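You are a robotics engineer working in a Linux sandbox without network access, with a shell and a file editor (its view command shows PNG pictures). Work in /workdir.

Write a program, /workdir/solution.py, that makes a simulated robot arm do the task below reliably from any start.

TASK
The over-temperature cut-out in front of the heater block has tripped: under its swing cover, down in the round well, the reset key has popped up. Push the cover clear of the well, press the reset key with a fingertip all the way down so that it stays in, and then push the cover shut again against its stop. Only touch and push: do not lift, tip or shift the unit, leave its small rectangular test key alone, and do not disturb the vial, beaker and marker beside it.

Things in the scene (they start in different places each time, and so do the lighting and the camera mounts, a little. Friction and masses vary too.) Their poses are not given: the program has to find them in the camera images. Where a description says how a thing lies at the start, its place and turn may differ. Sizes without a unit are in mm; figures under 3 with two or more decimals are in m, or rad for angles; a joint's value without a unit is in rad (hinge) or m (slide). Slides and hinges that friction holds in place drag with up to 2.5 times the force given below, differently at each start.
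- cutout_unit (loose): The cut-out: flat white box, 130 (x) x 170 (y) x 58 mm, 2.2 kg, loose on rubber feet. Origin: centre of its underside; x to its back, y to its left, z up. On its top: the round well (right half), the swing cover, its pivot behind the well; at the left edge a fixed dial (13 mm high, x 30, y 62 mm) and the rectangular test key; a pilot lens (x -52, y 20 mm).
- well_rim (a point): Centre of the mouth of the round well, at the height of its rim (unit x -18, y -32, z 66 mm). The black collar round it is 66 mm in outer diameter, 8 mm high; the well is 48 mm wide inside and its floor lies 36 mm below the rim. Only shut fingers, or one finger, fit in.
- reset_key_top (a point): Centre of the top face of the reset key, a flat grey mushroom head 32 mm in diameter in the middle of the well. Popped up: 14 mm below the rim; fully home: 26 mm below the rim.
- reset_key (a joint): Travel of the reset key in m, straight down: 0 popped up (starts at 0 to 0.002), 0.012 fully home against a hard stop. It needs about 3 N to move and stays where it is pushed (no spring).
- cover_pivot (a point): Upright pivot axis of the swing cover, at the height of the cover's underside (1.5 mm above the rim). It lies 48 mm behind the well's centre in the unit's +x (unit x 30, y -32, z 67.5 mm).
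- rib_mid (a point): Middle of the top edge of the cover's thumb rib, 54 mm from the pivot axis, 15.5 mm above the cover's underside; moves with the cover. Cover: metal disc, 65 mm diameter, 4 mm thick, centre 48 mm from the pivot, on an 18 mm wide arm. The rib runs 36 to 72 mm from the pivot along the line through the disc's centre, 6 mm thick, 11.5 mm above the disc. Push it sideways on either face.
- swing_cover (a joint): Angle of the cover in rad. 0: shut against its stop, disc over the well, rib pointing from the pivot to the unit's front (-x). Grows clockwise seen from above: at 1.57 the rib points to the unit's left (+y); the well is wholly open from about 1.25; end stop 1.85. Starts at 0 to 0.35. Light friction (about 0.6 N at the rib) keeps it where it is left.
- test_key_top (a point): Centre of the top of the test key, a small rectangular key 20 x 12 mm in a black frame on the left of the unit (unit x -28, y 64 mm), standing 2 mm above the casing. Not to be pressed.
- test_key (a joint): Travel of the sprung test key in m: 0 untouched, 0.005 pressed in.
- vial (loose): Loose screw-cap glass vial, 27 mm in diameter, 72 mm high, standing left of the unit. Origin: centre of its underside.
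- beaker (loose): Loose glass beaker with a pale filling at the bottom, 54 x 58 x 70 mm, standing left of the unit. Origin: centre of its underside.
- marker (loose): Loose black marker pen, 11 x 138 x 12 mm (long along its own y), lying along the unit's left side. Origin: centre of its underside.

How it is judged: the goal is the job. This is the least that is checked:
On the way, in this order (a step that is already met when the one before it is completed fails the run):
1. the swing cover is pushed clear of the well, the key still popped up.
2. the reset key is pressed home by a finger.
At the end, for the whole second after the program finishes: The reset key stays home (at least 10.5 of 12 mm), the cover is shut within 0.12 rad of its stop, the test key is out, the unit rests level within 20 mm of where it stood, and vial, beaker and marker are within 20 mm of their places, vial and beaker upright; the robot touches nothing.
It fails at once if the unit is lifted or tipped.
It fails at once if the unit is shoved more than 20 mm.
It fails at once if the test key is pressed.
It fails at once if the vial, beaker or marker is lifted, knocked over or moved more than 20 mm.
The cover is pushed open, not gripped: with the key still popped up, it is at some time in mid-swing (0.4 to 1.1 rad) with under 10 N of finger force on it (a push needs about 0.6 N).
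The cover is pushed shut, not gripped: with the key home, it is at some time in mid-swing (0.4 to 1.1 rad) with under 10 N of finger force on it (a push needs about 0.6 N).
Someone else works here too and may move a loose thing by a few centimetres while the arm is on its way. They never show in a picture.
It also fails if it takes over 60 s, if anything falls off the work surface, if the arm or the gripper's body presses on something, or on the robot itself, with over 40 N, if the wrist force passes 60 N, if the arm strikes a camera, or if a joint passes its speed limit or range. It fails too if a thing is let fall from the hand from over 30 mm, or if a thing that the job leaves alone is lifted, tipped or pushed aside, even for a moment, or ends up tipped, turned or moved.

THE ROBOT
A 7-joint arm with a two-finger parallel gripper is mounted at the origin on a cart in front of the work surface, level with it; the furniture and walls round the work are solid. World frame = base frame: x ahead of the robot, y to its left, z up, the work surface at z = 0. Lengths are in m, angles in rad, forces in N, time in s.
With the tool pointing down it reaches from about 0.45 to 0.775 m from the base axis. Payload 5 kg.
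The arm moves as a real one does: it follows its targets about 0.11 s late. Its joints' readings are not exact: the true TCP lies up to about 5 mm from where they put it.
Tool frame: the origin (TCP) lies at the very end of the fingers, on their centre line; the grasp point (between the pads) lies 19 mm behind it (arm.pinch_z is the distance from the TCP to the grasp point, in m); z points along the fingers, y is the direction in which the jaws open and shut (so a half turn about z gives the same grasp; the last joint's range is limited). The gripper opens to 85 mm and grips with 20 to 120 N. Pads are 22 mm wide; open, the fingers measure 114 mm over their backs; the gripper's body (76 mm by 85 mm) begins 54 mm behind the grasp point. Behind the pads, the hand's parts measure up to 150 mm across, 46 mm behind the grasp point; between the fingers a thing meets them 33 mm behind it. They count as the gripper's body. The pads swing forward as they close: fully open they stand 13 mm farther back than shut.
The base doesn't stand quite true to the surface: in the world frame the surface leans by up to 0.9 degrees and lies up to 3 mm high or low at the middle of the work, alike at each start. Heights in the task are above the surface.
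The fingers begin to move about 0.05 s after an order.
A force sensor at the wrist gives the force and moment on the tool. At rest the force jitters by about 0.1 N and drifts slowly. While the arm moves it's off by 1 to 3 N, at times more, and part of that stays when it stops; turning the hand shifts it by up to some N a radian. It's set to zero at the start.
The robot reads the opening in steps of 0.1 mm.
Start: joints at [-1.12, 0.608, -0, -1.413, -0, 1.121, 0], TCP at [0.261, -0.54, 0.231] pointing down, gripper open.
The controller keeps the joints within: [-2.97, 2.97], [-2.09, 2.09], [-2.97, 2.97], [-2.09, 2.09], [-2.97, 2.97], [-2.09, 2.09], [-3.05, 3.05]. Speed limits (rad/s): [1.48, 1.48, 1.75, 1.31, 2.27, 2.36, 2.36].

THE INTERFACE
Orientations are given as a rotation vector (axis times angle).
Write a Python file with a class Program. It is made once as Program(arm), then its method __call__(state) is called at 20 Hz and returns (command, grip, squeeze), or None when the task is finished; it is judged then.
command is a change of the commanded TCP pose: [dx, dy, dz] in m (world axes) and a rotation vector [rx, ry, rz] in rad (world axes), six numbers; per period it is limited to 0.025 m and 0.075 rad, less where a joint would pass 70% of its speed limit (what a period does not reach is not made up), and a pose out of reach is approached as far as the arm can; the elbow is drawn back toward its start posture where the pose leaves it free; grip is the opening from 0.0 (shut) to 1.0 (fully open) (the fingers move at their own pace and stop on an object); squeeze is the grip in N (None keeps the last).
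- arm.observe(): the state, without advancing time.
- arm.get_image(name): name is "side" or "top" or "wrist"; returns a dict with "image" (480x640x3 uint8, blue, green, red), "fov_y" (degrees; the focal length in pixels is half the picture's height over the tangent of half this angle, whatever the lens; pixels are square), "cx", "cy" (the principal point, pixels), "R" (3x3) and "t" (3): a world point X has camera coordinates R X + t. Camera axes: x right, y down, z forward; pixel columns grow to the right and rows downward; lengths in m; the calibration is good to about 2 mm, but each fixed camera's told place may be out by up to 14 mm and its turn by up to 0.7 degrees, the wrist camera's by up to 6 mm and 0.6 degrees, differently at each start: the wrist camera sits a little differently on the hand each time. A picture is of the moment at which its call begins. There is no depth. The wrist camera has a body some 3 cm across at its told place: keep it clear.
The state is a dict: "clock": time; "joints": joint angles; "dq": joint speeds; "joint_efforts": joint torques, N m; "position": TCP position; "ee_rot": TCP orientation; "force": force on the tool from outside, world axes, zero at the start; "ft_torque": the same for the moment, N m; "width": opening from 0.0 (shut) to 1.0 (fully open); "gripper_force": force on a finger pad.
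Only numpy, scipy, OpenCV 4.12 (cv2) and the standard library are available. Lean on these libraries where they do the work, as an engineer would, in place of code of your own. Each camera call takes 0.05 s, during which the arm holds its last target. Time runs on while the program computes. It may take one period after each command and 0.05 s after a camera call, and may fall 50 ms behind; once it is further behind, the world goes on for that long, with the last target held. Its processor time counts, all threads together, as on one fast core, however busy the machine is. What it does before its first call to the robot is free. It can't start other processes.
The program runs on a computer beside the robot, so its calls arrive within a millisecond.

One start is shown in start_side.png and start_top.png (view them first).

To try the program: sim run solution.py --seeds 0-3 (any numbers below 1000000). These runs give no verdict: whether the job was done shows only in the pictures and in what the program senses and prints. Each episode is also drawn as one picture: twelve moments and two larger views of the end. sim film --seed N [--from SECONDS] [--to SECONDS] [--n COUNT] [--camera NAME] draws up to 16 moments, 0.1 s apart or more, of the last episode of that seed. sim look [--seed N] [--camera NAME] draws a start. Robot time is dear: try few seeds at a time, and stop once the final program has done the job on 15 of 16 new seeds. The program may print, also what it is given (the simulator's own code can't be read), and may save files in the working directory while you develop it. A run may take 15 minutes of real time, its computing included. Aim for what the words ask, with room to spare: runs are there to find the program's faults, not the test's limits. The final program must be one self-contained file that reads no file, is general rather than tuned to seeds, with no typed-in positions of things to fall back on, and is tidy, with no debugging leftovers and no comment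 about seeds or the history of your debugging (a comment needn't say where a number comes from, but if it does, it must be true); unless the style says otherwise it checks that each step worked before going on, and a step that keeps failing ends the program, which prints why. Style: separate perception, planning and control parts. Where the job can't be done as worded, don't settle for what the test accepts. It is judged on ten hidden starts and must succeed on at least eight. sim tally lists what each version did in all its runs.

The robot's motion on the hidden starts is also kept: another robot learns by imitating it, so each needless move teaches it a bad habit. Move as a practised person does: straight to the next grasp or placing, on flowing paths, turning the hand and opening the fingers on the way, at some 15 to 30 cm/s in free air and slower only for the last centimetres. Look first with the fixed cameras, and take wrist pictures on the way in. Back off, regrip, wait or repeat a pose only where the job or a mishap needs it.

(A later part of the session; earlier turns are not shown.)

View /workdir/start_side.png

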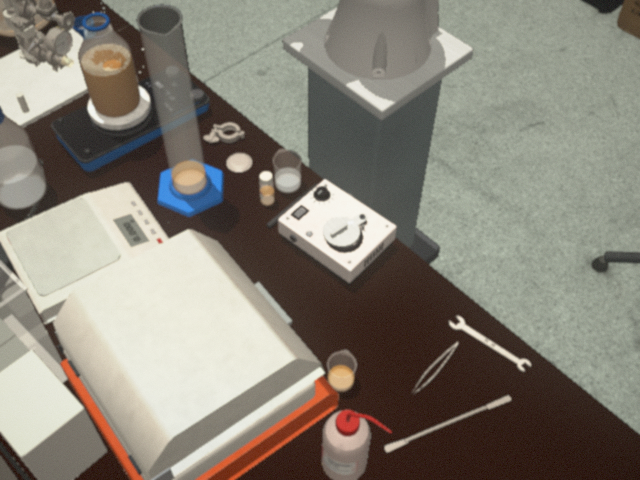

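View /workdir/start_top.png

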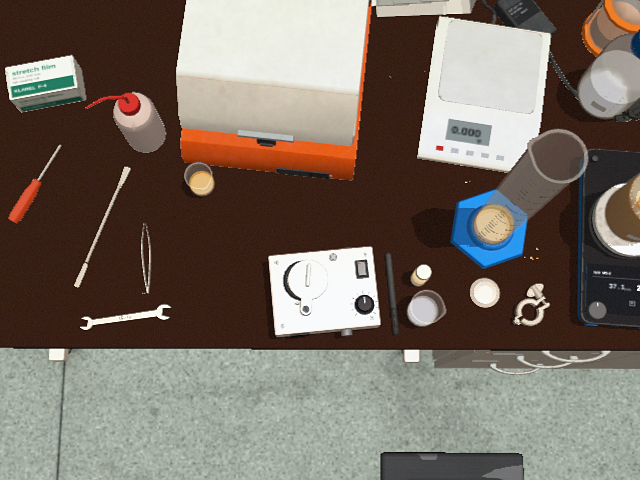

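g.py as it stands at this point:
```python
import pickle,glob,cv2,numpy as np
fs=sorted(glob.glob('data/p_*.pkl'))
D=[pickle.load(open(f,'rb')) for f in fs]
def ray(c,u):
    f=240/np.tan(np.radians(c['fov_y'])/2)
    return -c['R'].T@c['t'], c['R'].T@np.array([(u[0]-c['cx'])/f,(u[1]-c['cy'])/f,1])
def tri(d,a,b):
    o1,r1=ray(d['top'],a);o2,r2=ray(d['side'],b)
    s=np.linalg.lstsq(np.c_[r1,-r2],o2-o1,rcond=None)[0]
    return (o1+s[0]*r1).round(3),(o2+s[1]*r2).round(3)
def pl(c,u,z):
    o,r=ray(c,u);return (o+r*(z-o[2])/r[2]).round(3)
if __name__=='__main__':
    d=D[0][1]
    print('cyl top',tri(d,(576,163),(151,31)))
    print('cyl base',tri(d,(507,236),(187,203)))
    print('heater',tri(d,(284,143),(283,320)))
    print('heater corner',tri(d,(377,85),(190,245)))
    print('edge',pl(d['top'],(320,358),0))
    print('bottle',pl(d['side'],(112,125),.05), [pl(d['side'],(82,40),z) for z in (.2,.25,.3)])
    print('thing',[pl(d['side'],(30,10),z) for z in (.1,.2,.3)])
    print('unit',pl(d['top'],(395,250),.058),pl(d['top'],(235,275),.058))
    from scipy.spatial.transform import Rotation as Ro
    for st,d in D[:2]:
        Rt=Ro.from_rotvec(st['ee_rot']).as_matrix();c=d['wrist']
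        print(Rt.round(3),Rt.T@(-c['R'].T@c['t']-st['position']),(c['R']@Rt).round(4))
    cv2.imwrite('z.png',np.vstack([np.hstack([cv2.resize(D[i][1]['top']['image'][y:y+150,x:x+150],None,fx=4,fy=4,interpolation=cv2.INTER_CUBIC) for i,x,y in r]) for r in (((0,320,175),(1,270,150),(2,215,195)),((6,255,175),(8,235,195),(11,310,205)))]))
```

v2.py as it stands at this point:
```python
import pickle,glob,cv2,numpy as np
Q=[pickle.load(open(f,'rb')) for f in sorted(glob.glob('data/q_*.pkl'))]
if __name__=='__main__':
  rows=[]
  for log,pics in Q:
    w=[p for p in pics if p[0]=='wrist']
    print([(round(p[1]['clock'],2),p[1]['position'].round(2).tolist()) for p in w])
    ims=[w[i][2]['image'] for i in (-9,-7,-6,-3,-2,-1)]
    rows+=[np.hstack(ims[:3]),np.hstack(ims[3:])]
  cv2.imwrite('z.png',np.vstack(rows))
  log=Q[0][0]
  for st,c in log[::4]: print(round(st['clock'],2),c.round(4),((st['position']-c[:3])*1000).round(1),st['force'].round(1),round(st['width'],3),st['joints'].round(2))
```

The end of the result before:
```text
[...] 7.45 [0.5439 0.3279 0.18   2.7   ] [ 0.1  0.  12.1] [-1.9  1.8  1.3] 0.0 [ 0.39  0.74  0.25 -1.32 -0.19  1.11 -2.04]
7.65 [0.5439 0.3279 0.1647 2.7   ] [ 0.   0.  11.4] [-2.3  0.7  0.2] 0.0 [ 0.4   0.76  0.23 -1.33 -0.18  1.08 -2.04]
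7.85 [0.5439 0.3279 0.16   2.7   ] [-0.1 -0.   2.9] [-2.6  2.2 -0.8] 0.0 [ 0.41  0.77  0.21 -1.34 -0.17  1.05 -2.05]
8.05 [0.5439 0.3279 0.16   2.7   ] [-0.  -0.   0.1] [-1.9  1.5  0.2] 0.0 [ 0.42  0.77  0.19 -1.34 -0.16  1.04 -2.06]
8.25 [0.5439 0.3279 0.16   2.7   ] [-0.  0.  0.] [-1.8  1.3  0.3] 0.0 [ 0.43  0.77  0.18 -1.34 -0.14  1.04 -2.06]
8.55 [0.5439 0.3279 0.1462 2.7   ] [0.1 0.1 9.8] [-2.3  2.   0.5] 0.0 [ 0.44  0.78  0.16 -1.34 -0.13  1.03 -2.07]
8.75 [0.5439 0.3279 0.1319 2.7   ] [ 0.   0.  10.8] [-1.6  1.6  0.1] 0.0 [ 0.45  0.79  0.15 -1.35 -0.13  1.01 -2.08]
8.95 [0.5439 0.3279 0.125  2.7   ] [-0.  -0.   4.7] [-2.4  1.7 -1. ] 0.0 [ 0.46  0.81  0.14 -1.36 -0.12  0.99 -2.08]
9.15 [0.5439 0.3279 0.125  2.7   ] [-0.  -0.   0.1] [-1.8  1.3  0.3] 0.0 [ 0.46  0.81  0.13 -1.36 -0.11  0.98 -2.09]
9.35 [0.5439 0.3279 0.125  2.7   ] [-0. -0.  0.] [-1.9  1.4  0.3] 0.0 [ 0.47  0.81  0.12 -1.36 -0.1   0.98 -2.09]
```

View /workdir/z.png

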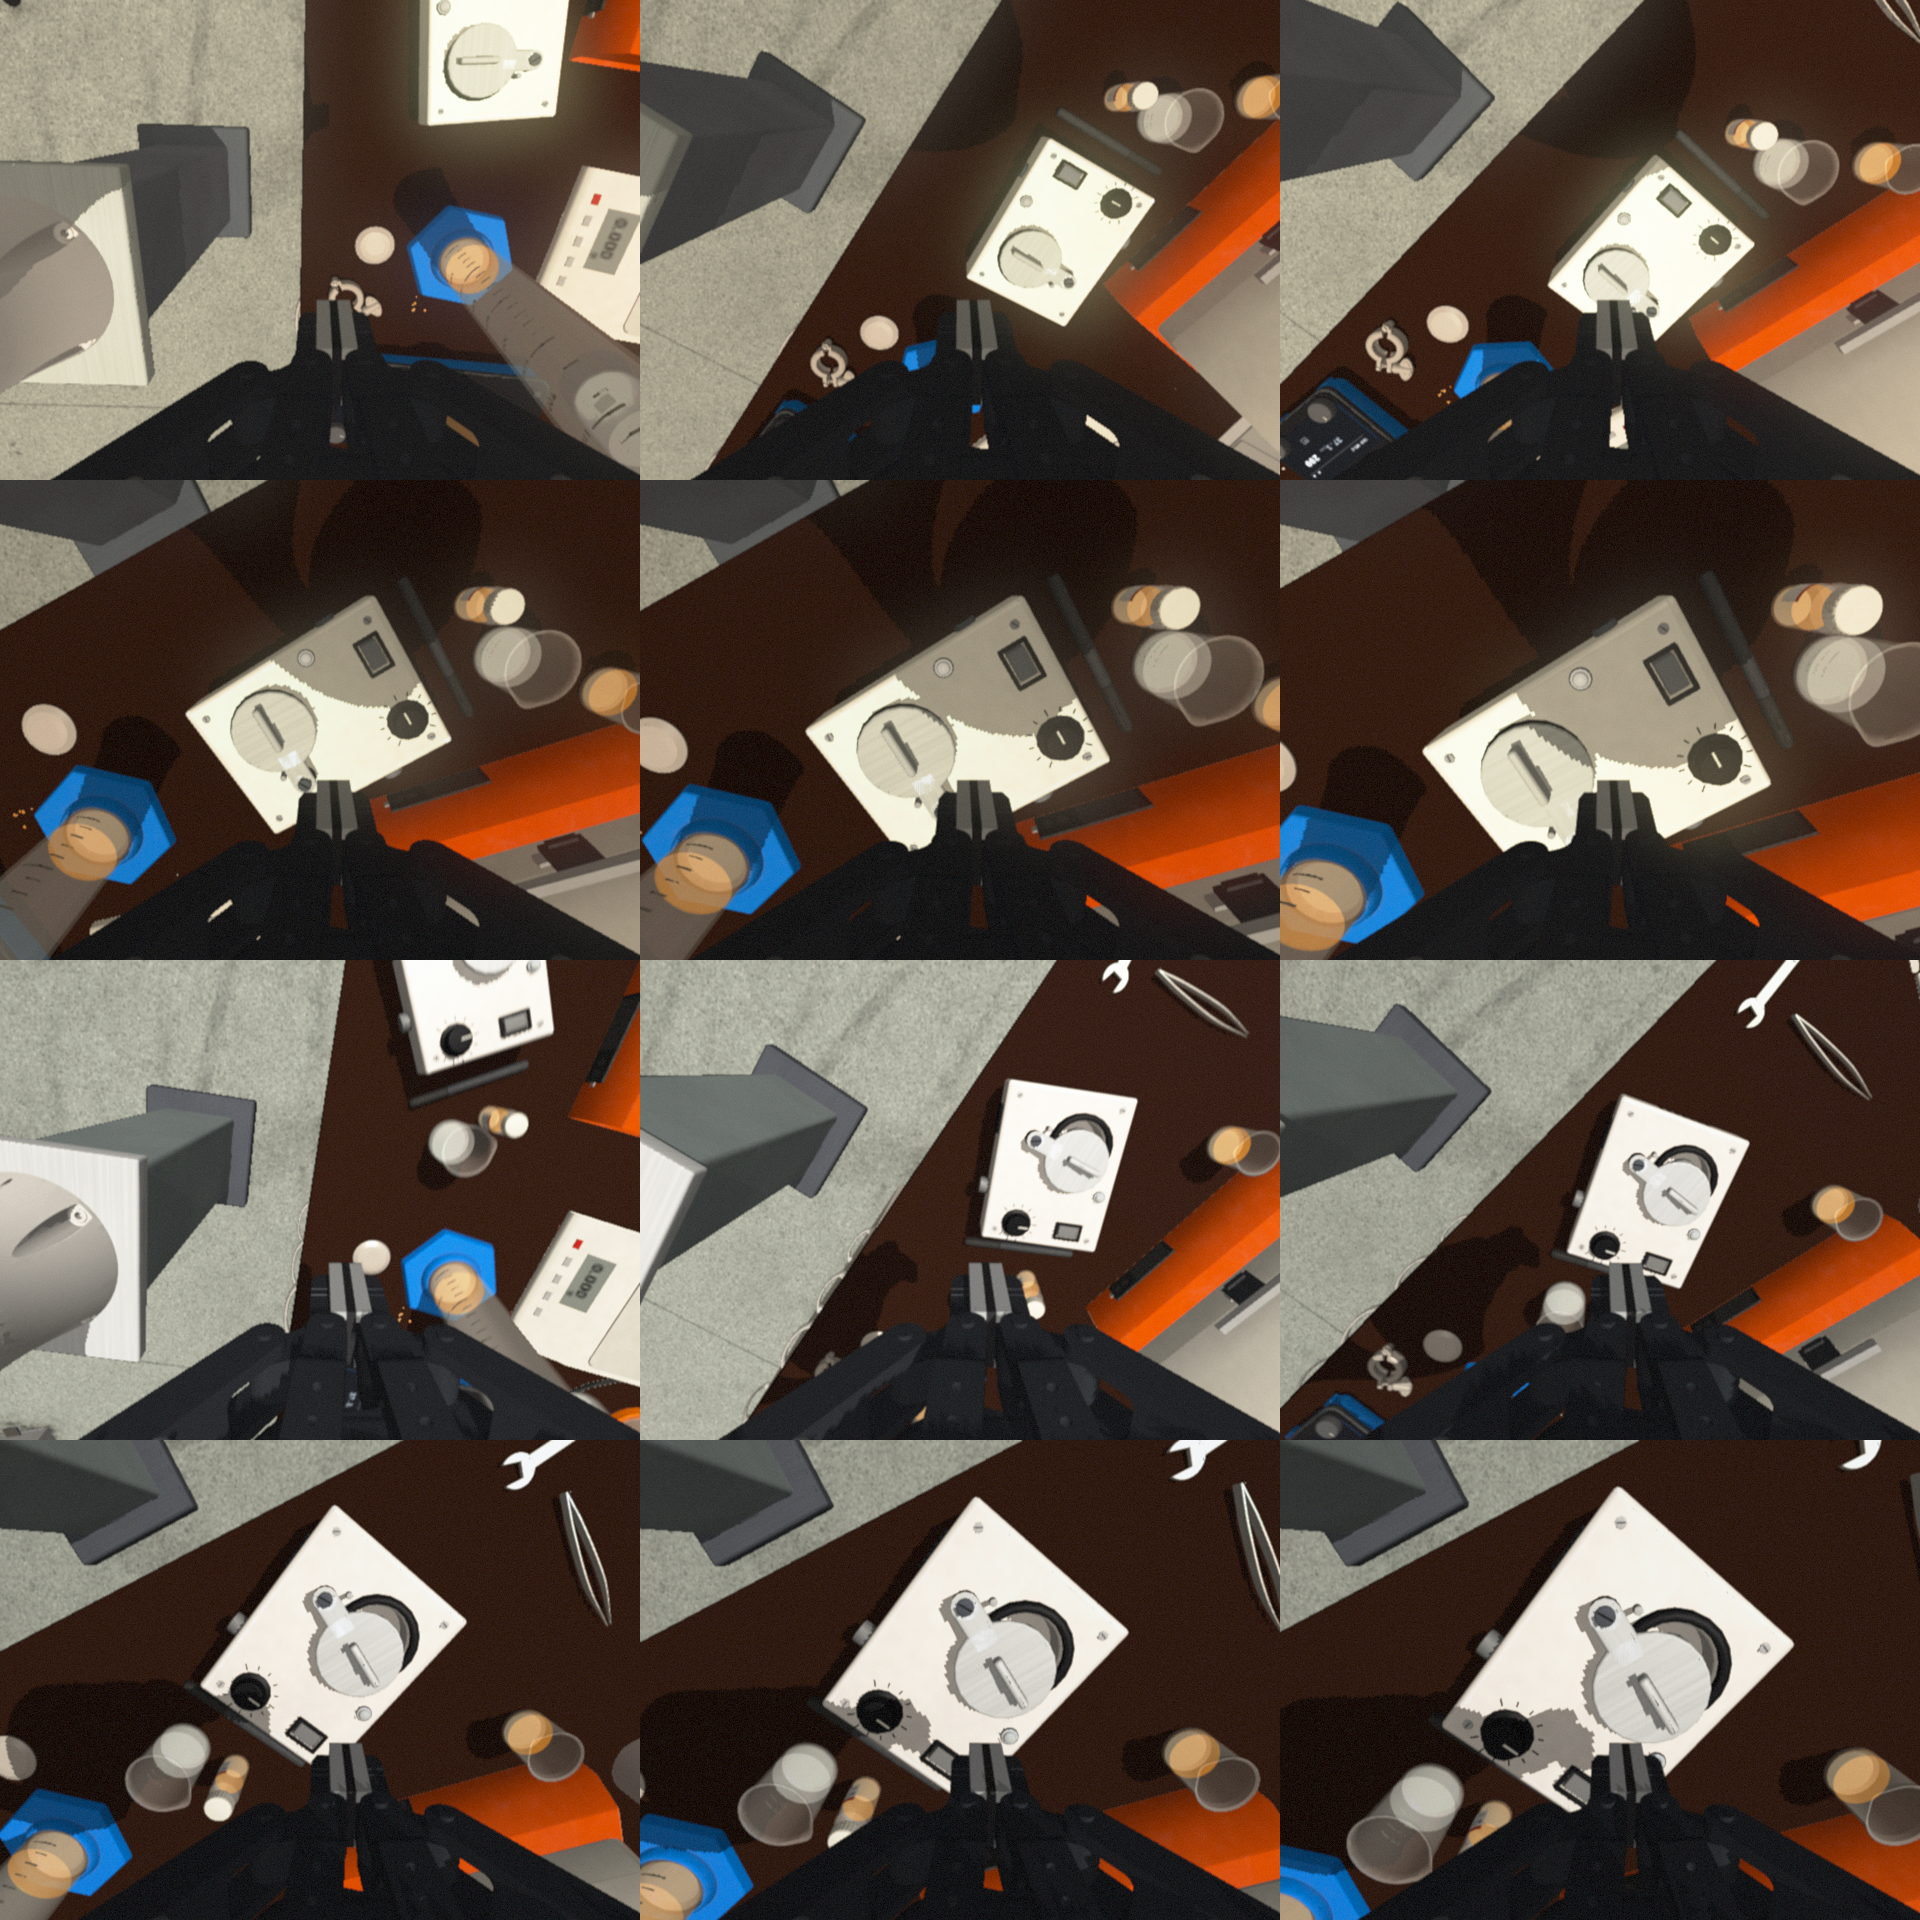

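```bash
cd /workdir; cat > v3.py <<'E'
from g import *
from v2 import Q
Z=lambda im,k:cv2.resize(np.clip(255*(im/255.)**.6,0,255).astype(np.uint8),None,fx=k,fy=k,interpolation=cv2.INTER_CUBIC)
rows=[np.hstack([Z(D[i][1]['wrist']['image'][295:405,150:560],2) for i in r]) for r in ((0,1),(2,3),(6,10))]
w=[[p for p in pics if p[0]=='wrist'] for l,pics in Q]
rows+=[np.hstack([Z(w[j][i][2]['image'][285:375,290:392],4) for i in (3,5,7,-1)]) for j in (0,1)]
W=max(r.shape[1] for r in rows)
cv2.imwrite('z.png',np.vstack([np.pad(r,((0,0),(0,W-r.shape[1]),(0,0))) for r in rows]))
cv2.imwrite('z2.png',np.vstack([np.hstack([w[j][i][2]['image'] for i in r]) for j,r in ((0,(1,2,3)),(0,(5,7,9)))]))
# straightness of table edge
def edge(im,p,q):
    g=cv2.cvtColor(im,cv2.COLOR_BGR2GRAY).astype(np.float32);p=np.array(p,float);q=np.array(q,float)
    t=np.linspace(0,1,200);d=(q-p)/np.linalg.norm(q-p);n=np.array([-d[1],d[0]]);s=np.arange(-10,10.1,.25)
    P=(p+(q-p)*t[:,None])[:,None]+s[None,:,None]*n
    pr=cv2.remap(g,P[...,0].astype(np.float32),P[...,1].astype(np.float32),cv2.INTER_LINEAR)
    o=s[np.abs(pr[:,4:]-pr[:,:-4]).argmax(1)+2]
    print(np.median((o-np.polyval(np.polyfit(t,o,1),t)).reshape(10,20),1).round(2))
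edge(w[1][-6][2]['image'],(290,10),(5,296)); edge(w[1][-7][2]['image'],(408,8),(150,420));edge(w[0][-3][2]['image'],(5,151),(275,4))
edge(D[0][1]['top']['image'],(5,358),(635,358));edge(D[0][1]['side']['image'],(240,128),(635,420))
E
python3 v3.py
```

View /workdir/z.png

View /workdir/z2.png

```text
[ 1.68  2.83 -1.71  1.32 -7.4  -5.6   1.96  1.83  5.27 -3.43]
[-2.65 -1.47 -0.38  0.58  1.63  2.69  4.13  4.41 -7.05 -1.65]
[ 0.08  0.18  0.01 -0.08 -0.06 -0.11 -0.23 -0.01  0.12  0.03]
[ 0.2   0.12  0.04 -0.04 -0.12 -0.19 -0.27 -0.35 -0.43 -0.51]
[ 0.11  0.09 -0.18 -0.2  -0.1   0.14  0.24 -0.02  0.19  0.05]
```

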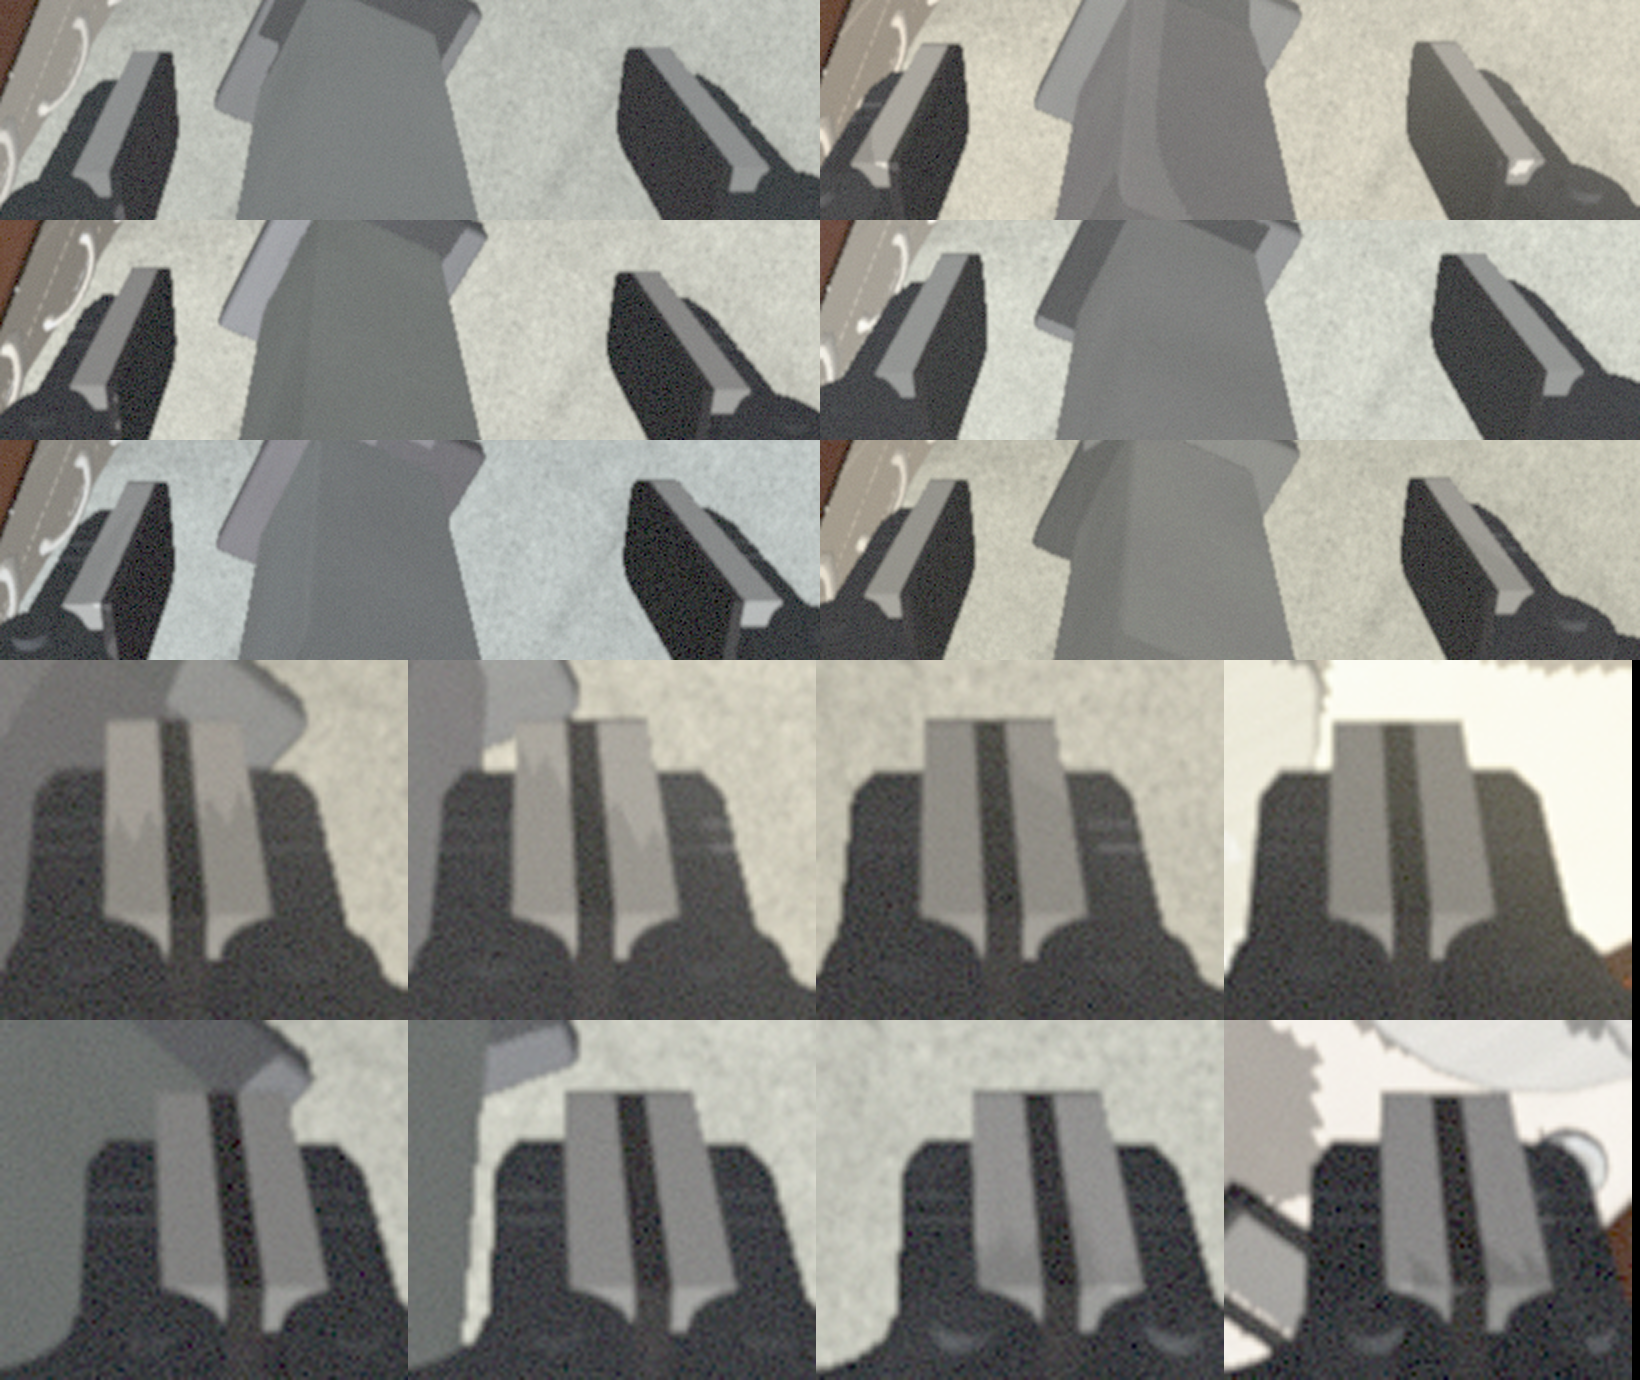

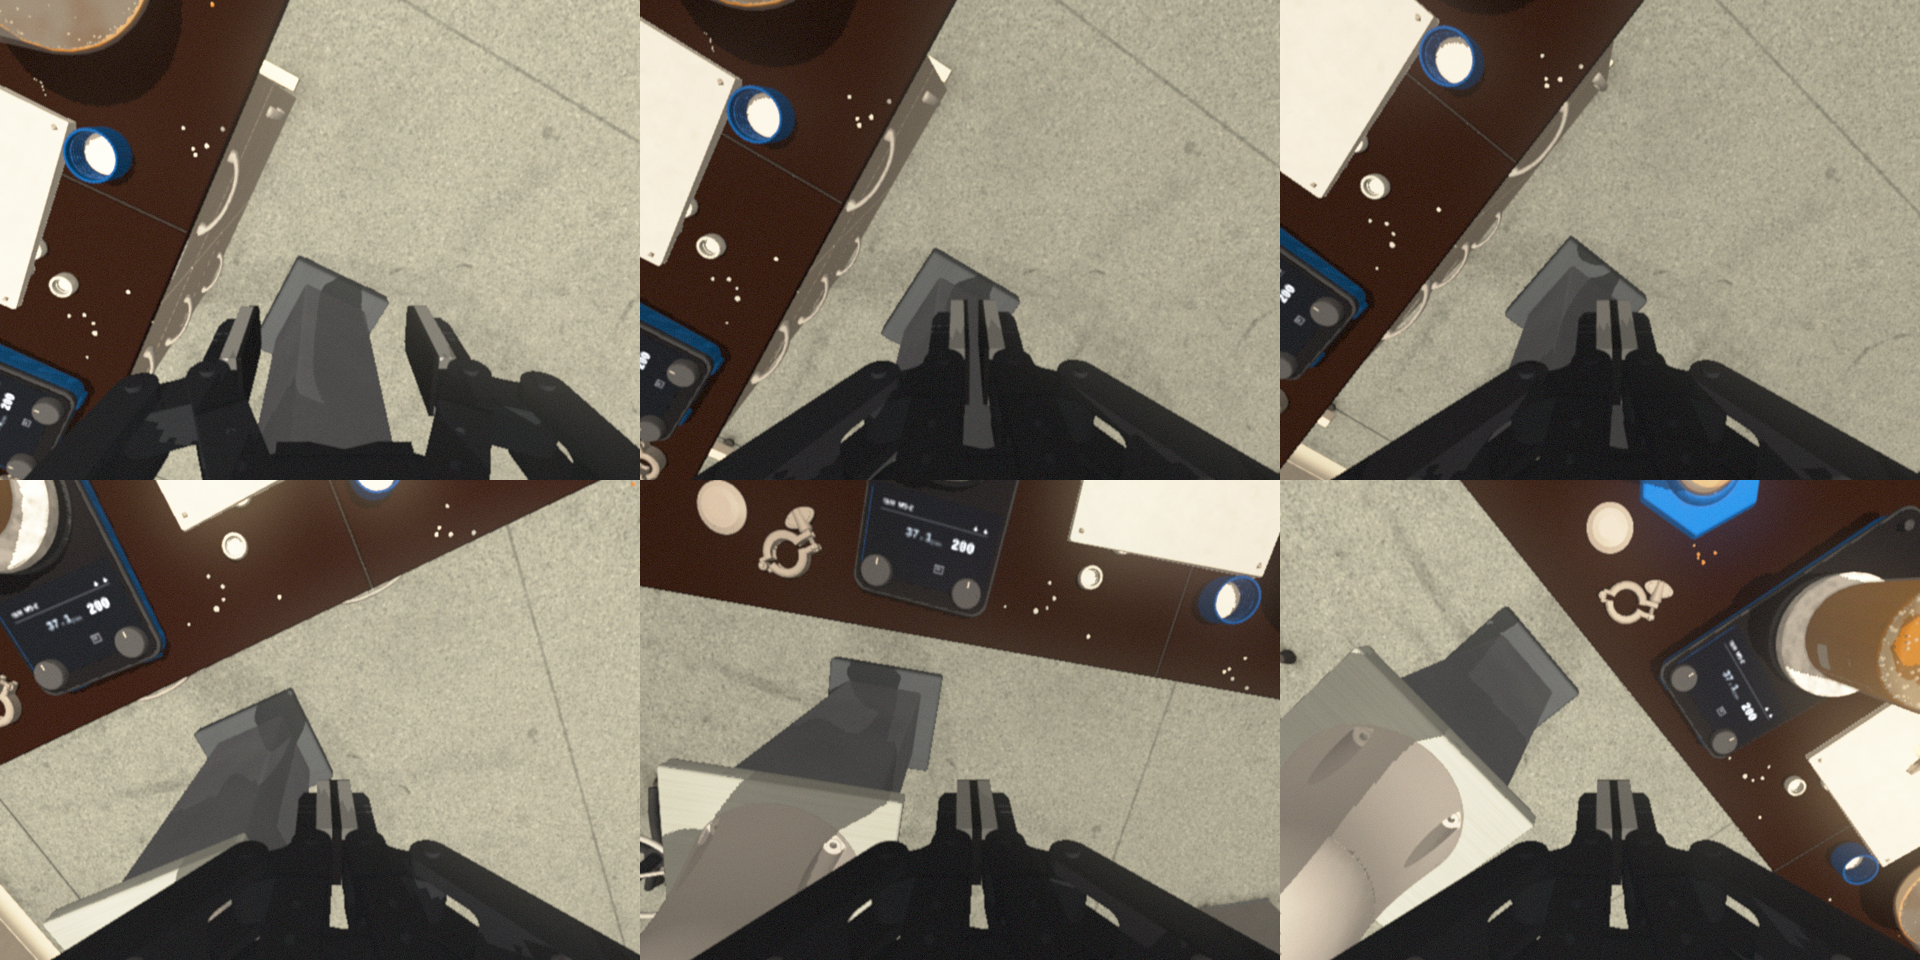

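```bash
cd /workdir; cat > per.py <<'E'
import cv2
import numpy as np
from scipy.optimize import least_squares
from scipy.spatial.transform import Rotation

MM = 1e-3

class Pose:
    def __init__(self, R, t):
        self.R, self.t = np.asarray(R, float), np.asarray(t, float)
    def __call__(self, points):
        return np.asarray(points, float) @ self.R.T + self.t
    def __matmul__(self, other):
        return Pose(self.R @ other.R, self(other.t))
    def inverse(self):
        return Pose(self.R.T, -self.R.T @ self.t)
    def nudged(self, step):
        return self @ Pose(cv2.Rodrigues(np.array(step[3:6]))[0], step[:3])

def tool_pose(state):
    return Pose(Rotation.from_rotvec(state["ee_rot"]).as_matrix(), state["position"])

class Picture:
    def __init__(self, shot):
        self.colour = shot["image"]
        b,g,r=cv2.split(self.colour)
        self.white = cv2.min(cv2.min(b,g),r).astype(np.float32)
        self.focal = self.colour.shape[0] / 2 / np.tan(np.radians(shot["fov_y"]) / 2)
        self.centre = np.array([shot["cx"], shot["cy"]])
        self.view = Pose(shot["R"], shot["t"])
    def pixels(self, p):
        return self.focal * p[..., :2] / p[..., 2:] + self.centre

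def sample(image, uv):
    uv=uv.astype(np.float32)
    return cv2.remap(image, uv[...,0], uv[...,1], cv2.INTER_LINEAR, borderMode=cv2.BORDER_REPLICATE)

def find_edges(pic, pose, pts, out, reach):
    uv = pic.pixels(pose(pts))
    tang = pic.pixels(pose(pts+1e-4*out)) - uv
    return uv,tang
E
cat > cal.py <<'E'
from per import *
from g import D
from v2 import Q
def line(a,b,n): 
    a=np.array(a,float);b=np.array(b,float);return np.linspace(a,b,n)*MM,np.tile((b-a)/np.linalg.norm(b-a),(n,1))
def search(pic,pose,P,T,reach):
    uv=pic.pixels(pose(P));t=pic.pixels(pose(P+1e-4*T))-uv;t/=np.linalg.norm(t,axis=1)[:,None]
    n=np.c_[t[:,1],-t[:,0]]
    s=np.arange(-reach-1,reach+1.01,.5)
    pr=sum(sample(pic.white,(uv+k*t)[:,None]+s[None,:,None]*n[:,None]) for k in(-1,0,1))/3
    g=pr[:,4:]-pr[:,:-4];i=g[:,1:-1].argmax(1)+1;r=np.arange(len(i))
    a,b,c=g[r,i-1],g[r,i],g[r,i+1]
    o=s[2:-2][i]+.5*np.clip(.5*(a-c)/np.minimum(a-2*b+c,-1e-6),-1,1)
    return uv+o[:,None]*n,n,b
def model(w=11,y=42.5,z=-13):
    L=[line((w,-y-5.5,z),(w,-y-.5,z),6),line((w-2,-y,z),(-w+2,-y,z),12),line((-w,-y,z-3),(-w,-y,z-30),12),
       line((w,y+.5,z),(w,y+5.5,z),6),line((-w+2,y,z),(w-2,y,z),12),line((-w,y,z-30),(-w,y,z-3),12)]
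    return np.vstack([l[0] for l in L]),np.vstack([l[1] for l in L])
def calib(st,shot,v=False):
    pic=Picture(shot);m0=pic.view@tool_pose(st);P,T=model();x=np.zeros(7)
    base=m0@Pose(np.eye(3),[0,0,-.013]);P=P+[0,0,.013]
    for reach in (22,8,3,2):
        e,n,b=search(pic,base.nudged(x),P,T,reach)
        f=lambda x:np.r_[((pic.pixels(base.nudged(x)(P))-e)*n).sum(1)+x[6],x[:3]/.01,x[3:6]/.005,x[6]/.5]
        r=least_squares(f,x,loss='soft_l1',f_scale=.5,x_scale=[1e-3]*3+[.01]*3+[1]);x=r.x
    if v:print((x[:3]*1e3).round(1),np.degrees(x[3:6]).round(2),x[6].round(2),[r.fun[a:b].mean().round(2) for a,b in((0,6),(6,18),(18,30),(30,36),(36,48),(48,60))],r.fun[:60].std().round(2))
    return base.nudged(x)@Pose(np.eye(3),[0,0,.013])
if __name__=='__main__':
    for st,d in D: calib(st,d['wrist'],1)
    rows=[]
    for log,pics in Q:
        m=calib(pics[0][1],pics[0][2],1)
        w=[p for p in pics if p[0]=='wrist']
        print('shut tip',Picture(w[-1][2]).pixels(m(np.array([[.011,0,0],[.011,.007,0],[.011,-.007,0]]))))
        row=[]
        for i in (-6,-1):
            _,st,sh=w[i];pic=Picture(sh);V=m@tool_pose(st).inverse()
            c=w[-1][1]['position'];a=np.arange(-450,450)*.25e-3
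            G=np.stack([*np.meshgrid(c[0]+a,c[1]-a),np.full((900,900),.058)],-1)
            row.append(sample(cv2.LUT(pic.colour,(255*(np.arange(256)/255)**.7).astype(np.uint8)),pic.pixels(V(G))))
        rows.append(np.hstack(row))
    cv2.imwrite('z.png',np.vstack(rows))
E
python3 cal.py
```

View /workdir/z.png

```text
[-3.5  2.7 -1.4] [ 0.49  0.02 -0.05] -0.05 [np.float64(-0.24), np.float64(-0.21), np.float64(-1.05), np.float64(0.76), np.float64(-0.23), np.float64(-0.66)] 1.43
[-3.7 -3.2  0.8] [ 0.17 -0.01 -0.12] -1.81 [np.float64(0.06), np.float64(-0.02), np.float64(-0.25), np.float64(0.05), np.float64(-0.06), np.float64(0.08)] 0.51
[-6.2  1.8  2.7] [0.01 0.   0.47] -1.64 [np.float64(-0.92), np.float64(-0.14), np.float64(-0.46), np.float64(0.19), np.float64(-0.37), np.float64(-0.16)] 1.06
[-0.8  1.  -1. ] [ 0.02  0.06 -0.28] -1.27 [np.float64(0.25), np.float64(-0.82), np.float64(-0.33), np.float64(-0.84), np.float64(-0.2), np.float64(-0.48)] 1.26
[3.  2.4 3.9] [ 0.09 -0.    0.11] -1.71 [np.float64(-0.44), np.float64(0.01), np.float64(-0.46), np.float64(0.18), np.float64(-0.06), np.float64(0.08)] 0.71
[-0.2  1.   6.3] [ 0.55  0.02 -0.05] -1.62 [np.float64(-0.04), np.float64(0.01), np.float64(-0.28), np.float64(-0.24), np.float64(-0.07), np.float64(0.08)] 0.55
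[-1.1  2.7 -2.8] [0.11 0.   0.1 ] -0.98 [np.float64(-0.56), np.float64(-0.21), np.float64(-0.47), np.float64(-0.08), np.float64(-0.51), np.float64(-0.12)] 1.23
[-1.6 -0.7  0.4] [ 0.45 -0.02 -0.08] -1.57 [np.float64(-0.53), np.float64(-0.23), np.float64(-0.63), np.float64(0.09), np.float64(-0.31), np.float64(0.02)] 0.95
[-2.8 -1.2  0.4] [-0.04 -0.01  0.41] -1.77 [np.float64(-0.61), np.float64(-0.03), np.float64(-0.02), np.float64(0.15), np.float64(-0.05), np.float64(0.06)] 0.54
[-1.4  3.4  0.2] [0.13 0.02 0.02] -1.67 [np.float64(-0.44), np.float64(0.0), np.float64(-0.62), np.float64(0.09), np.float64(-0.06), np.float64(0.07)] 0.8
[-4.9 -2.9  4.4] [ 0.38  0.   -0.07] -1.69 [np.float64(-0.52), np.float64(-0.0), np.float64(-0.34), np.float64(-0.32), np.float64(-0.07), np.float64(0.09)] 0.79
[-6.3  2.6  3.2] [0.09 0.03 0.07] -1.37 [np.float64(-0.52), np.float64(-0.02), np.float64(-0.47), np.float64(-0.23), np.float64(-0.21), np.float64(0.07)] 0.91
[-3.7 -3.2  0.8] [ 0.12  0.01 -0.12] -1.78 [np.float64(0.06), np.float64(-0.01), np.float64(-0.26), np.float64(0.04), np.float64(-0.06), np.float64(-0.08)] 0.6
shut tip [[332.54784361 297.05857771]
 [349.32038353 297.01087003]
 [315.77467384 297.10628719]]
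[-6.1  1.8  2.5] [0.08 0.   0.41] -1.54 [np.float64(-0.62), np.float64(-0.17), np.float64(-0.39), np.float64(-0.27), np.float64(-0.6), np.float64(0.02)] 1.1
shut tip [[344.46950385 300.42357008]
 [360.98505427 300.51947881]
 [327.95027755 300.32764   ]]
```

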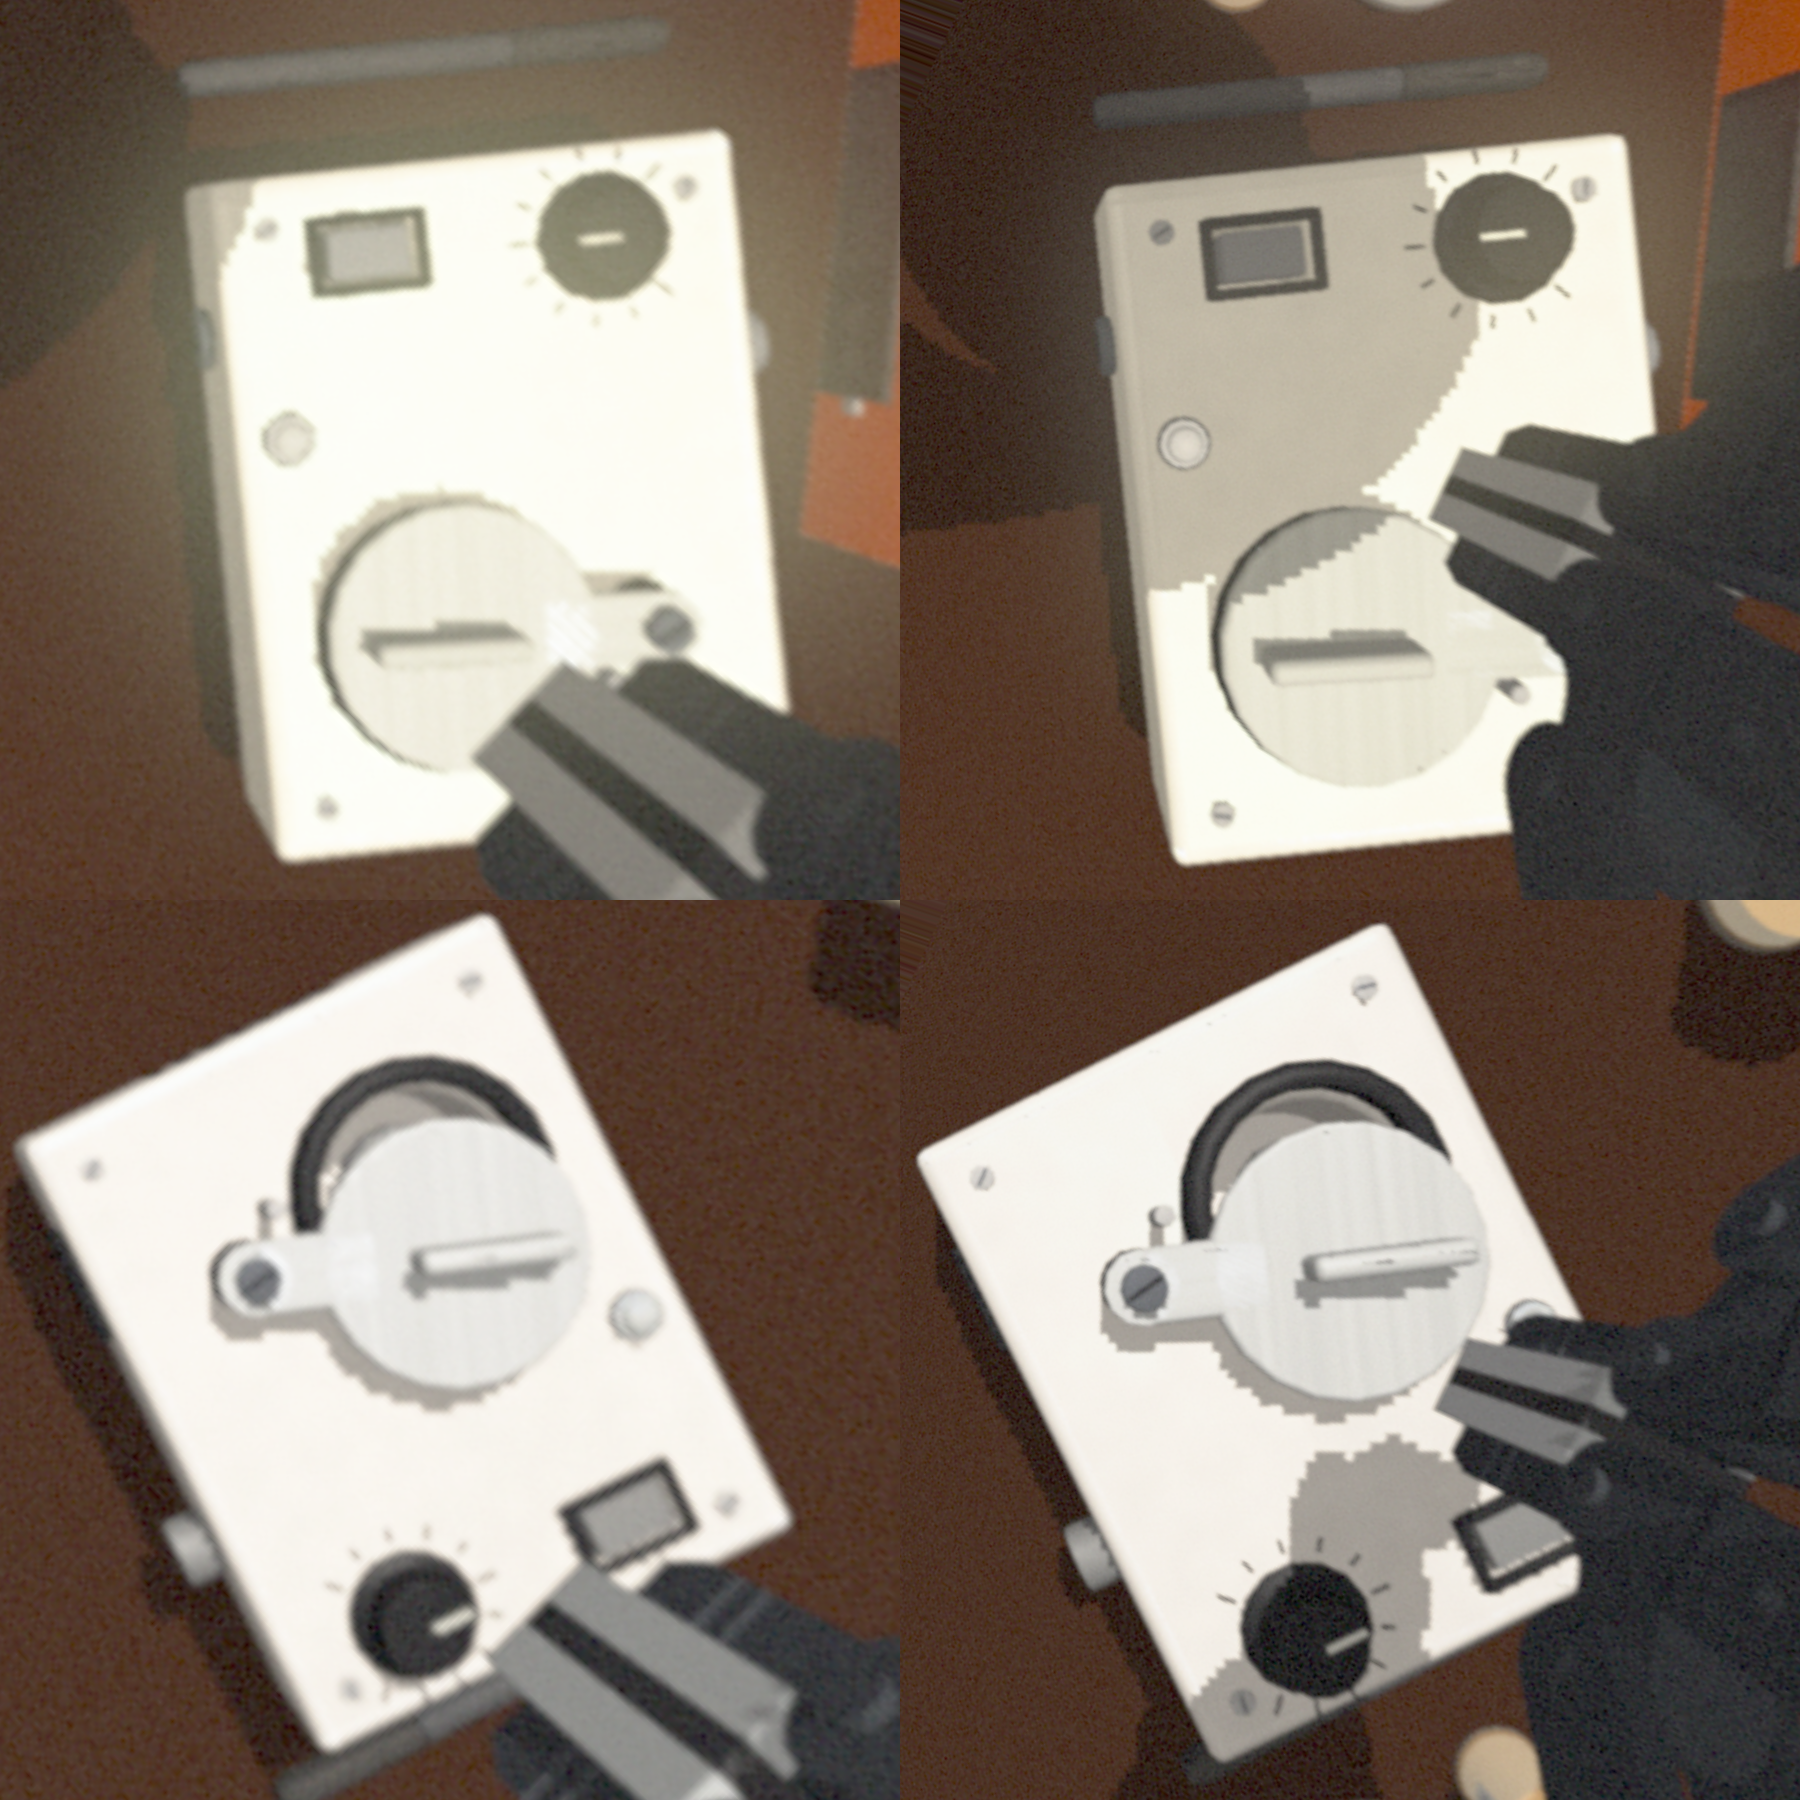

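```bash
cd /workdir; cat > c2.py <<'E'
from cal import *
rows=[]
for k in (0,3,4,6):
    st,d=D[k];m=calib(st,d['wrist']);pic=Picture(d['wrist']);P,T=model()
    e,n,b=search(pic,m,P,T,4);uv=pic.pixels(m(P))
    im=cv2.resize(pic.colour,None,fx=7,fy=7,interpolation=cv2.INTER_CUBIC)
    for p,q in zip(uv,e):
        cv2.circle(im,tuple(((p+.5)*7).astype(int)),2,(0,0,255),-1);cv2.circle(im,tuple(((q+.5)*7).astype(int)),2,(0,255,0),-1)
    rows.append(np.hstack([im[305*7:420*7,195*7:255*7],im[305*7:420*7,445*7:505*7]]))
cv2.imwrite('z.png',np.vstack([np.hstack(rows[:2]),np.hstack(rows[2:])]))
E
python3 c2.py
```

View /workdir/z.png

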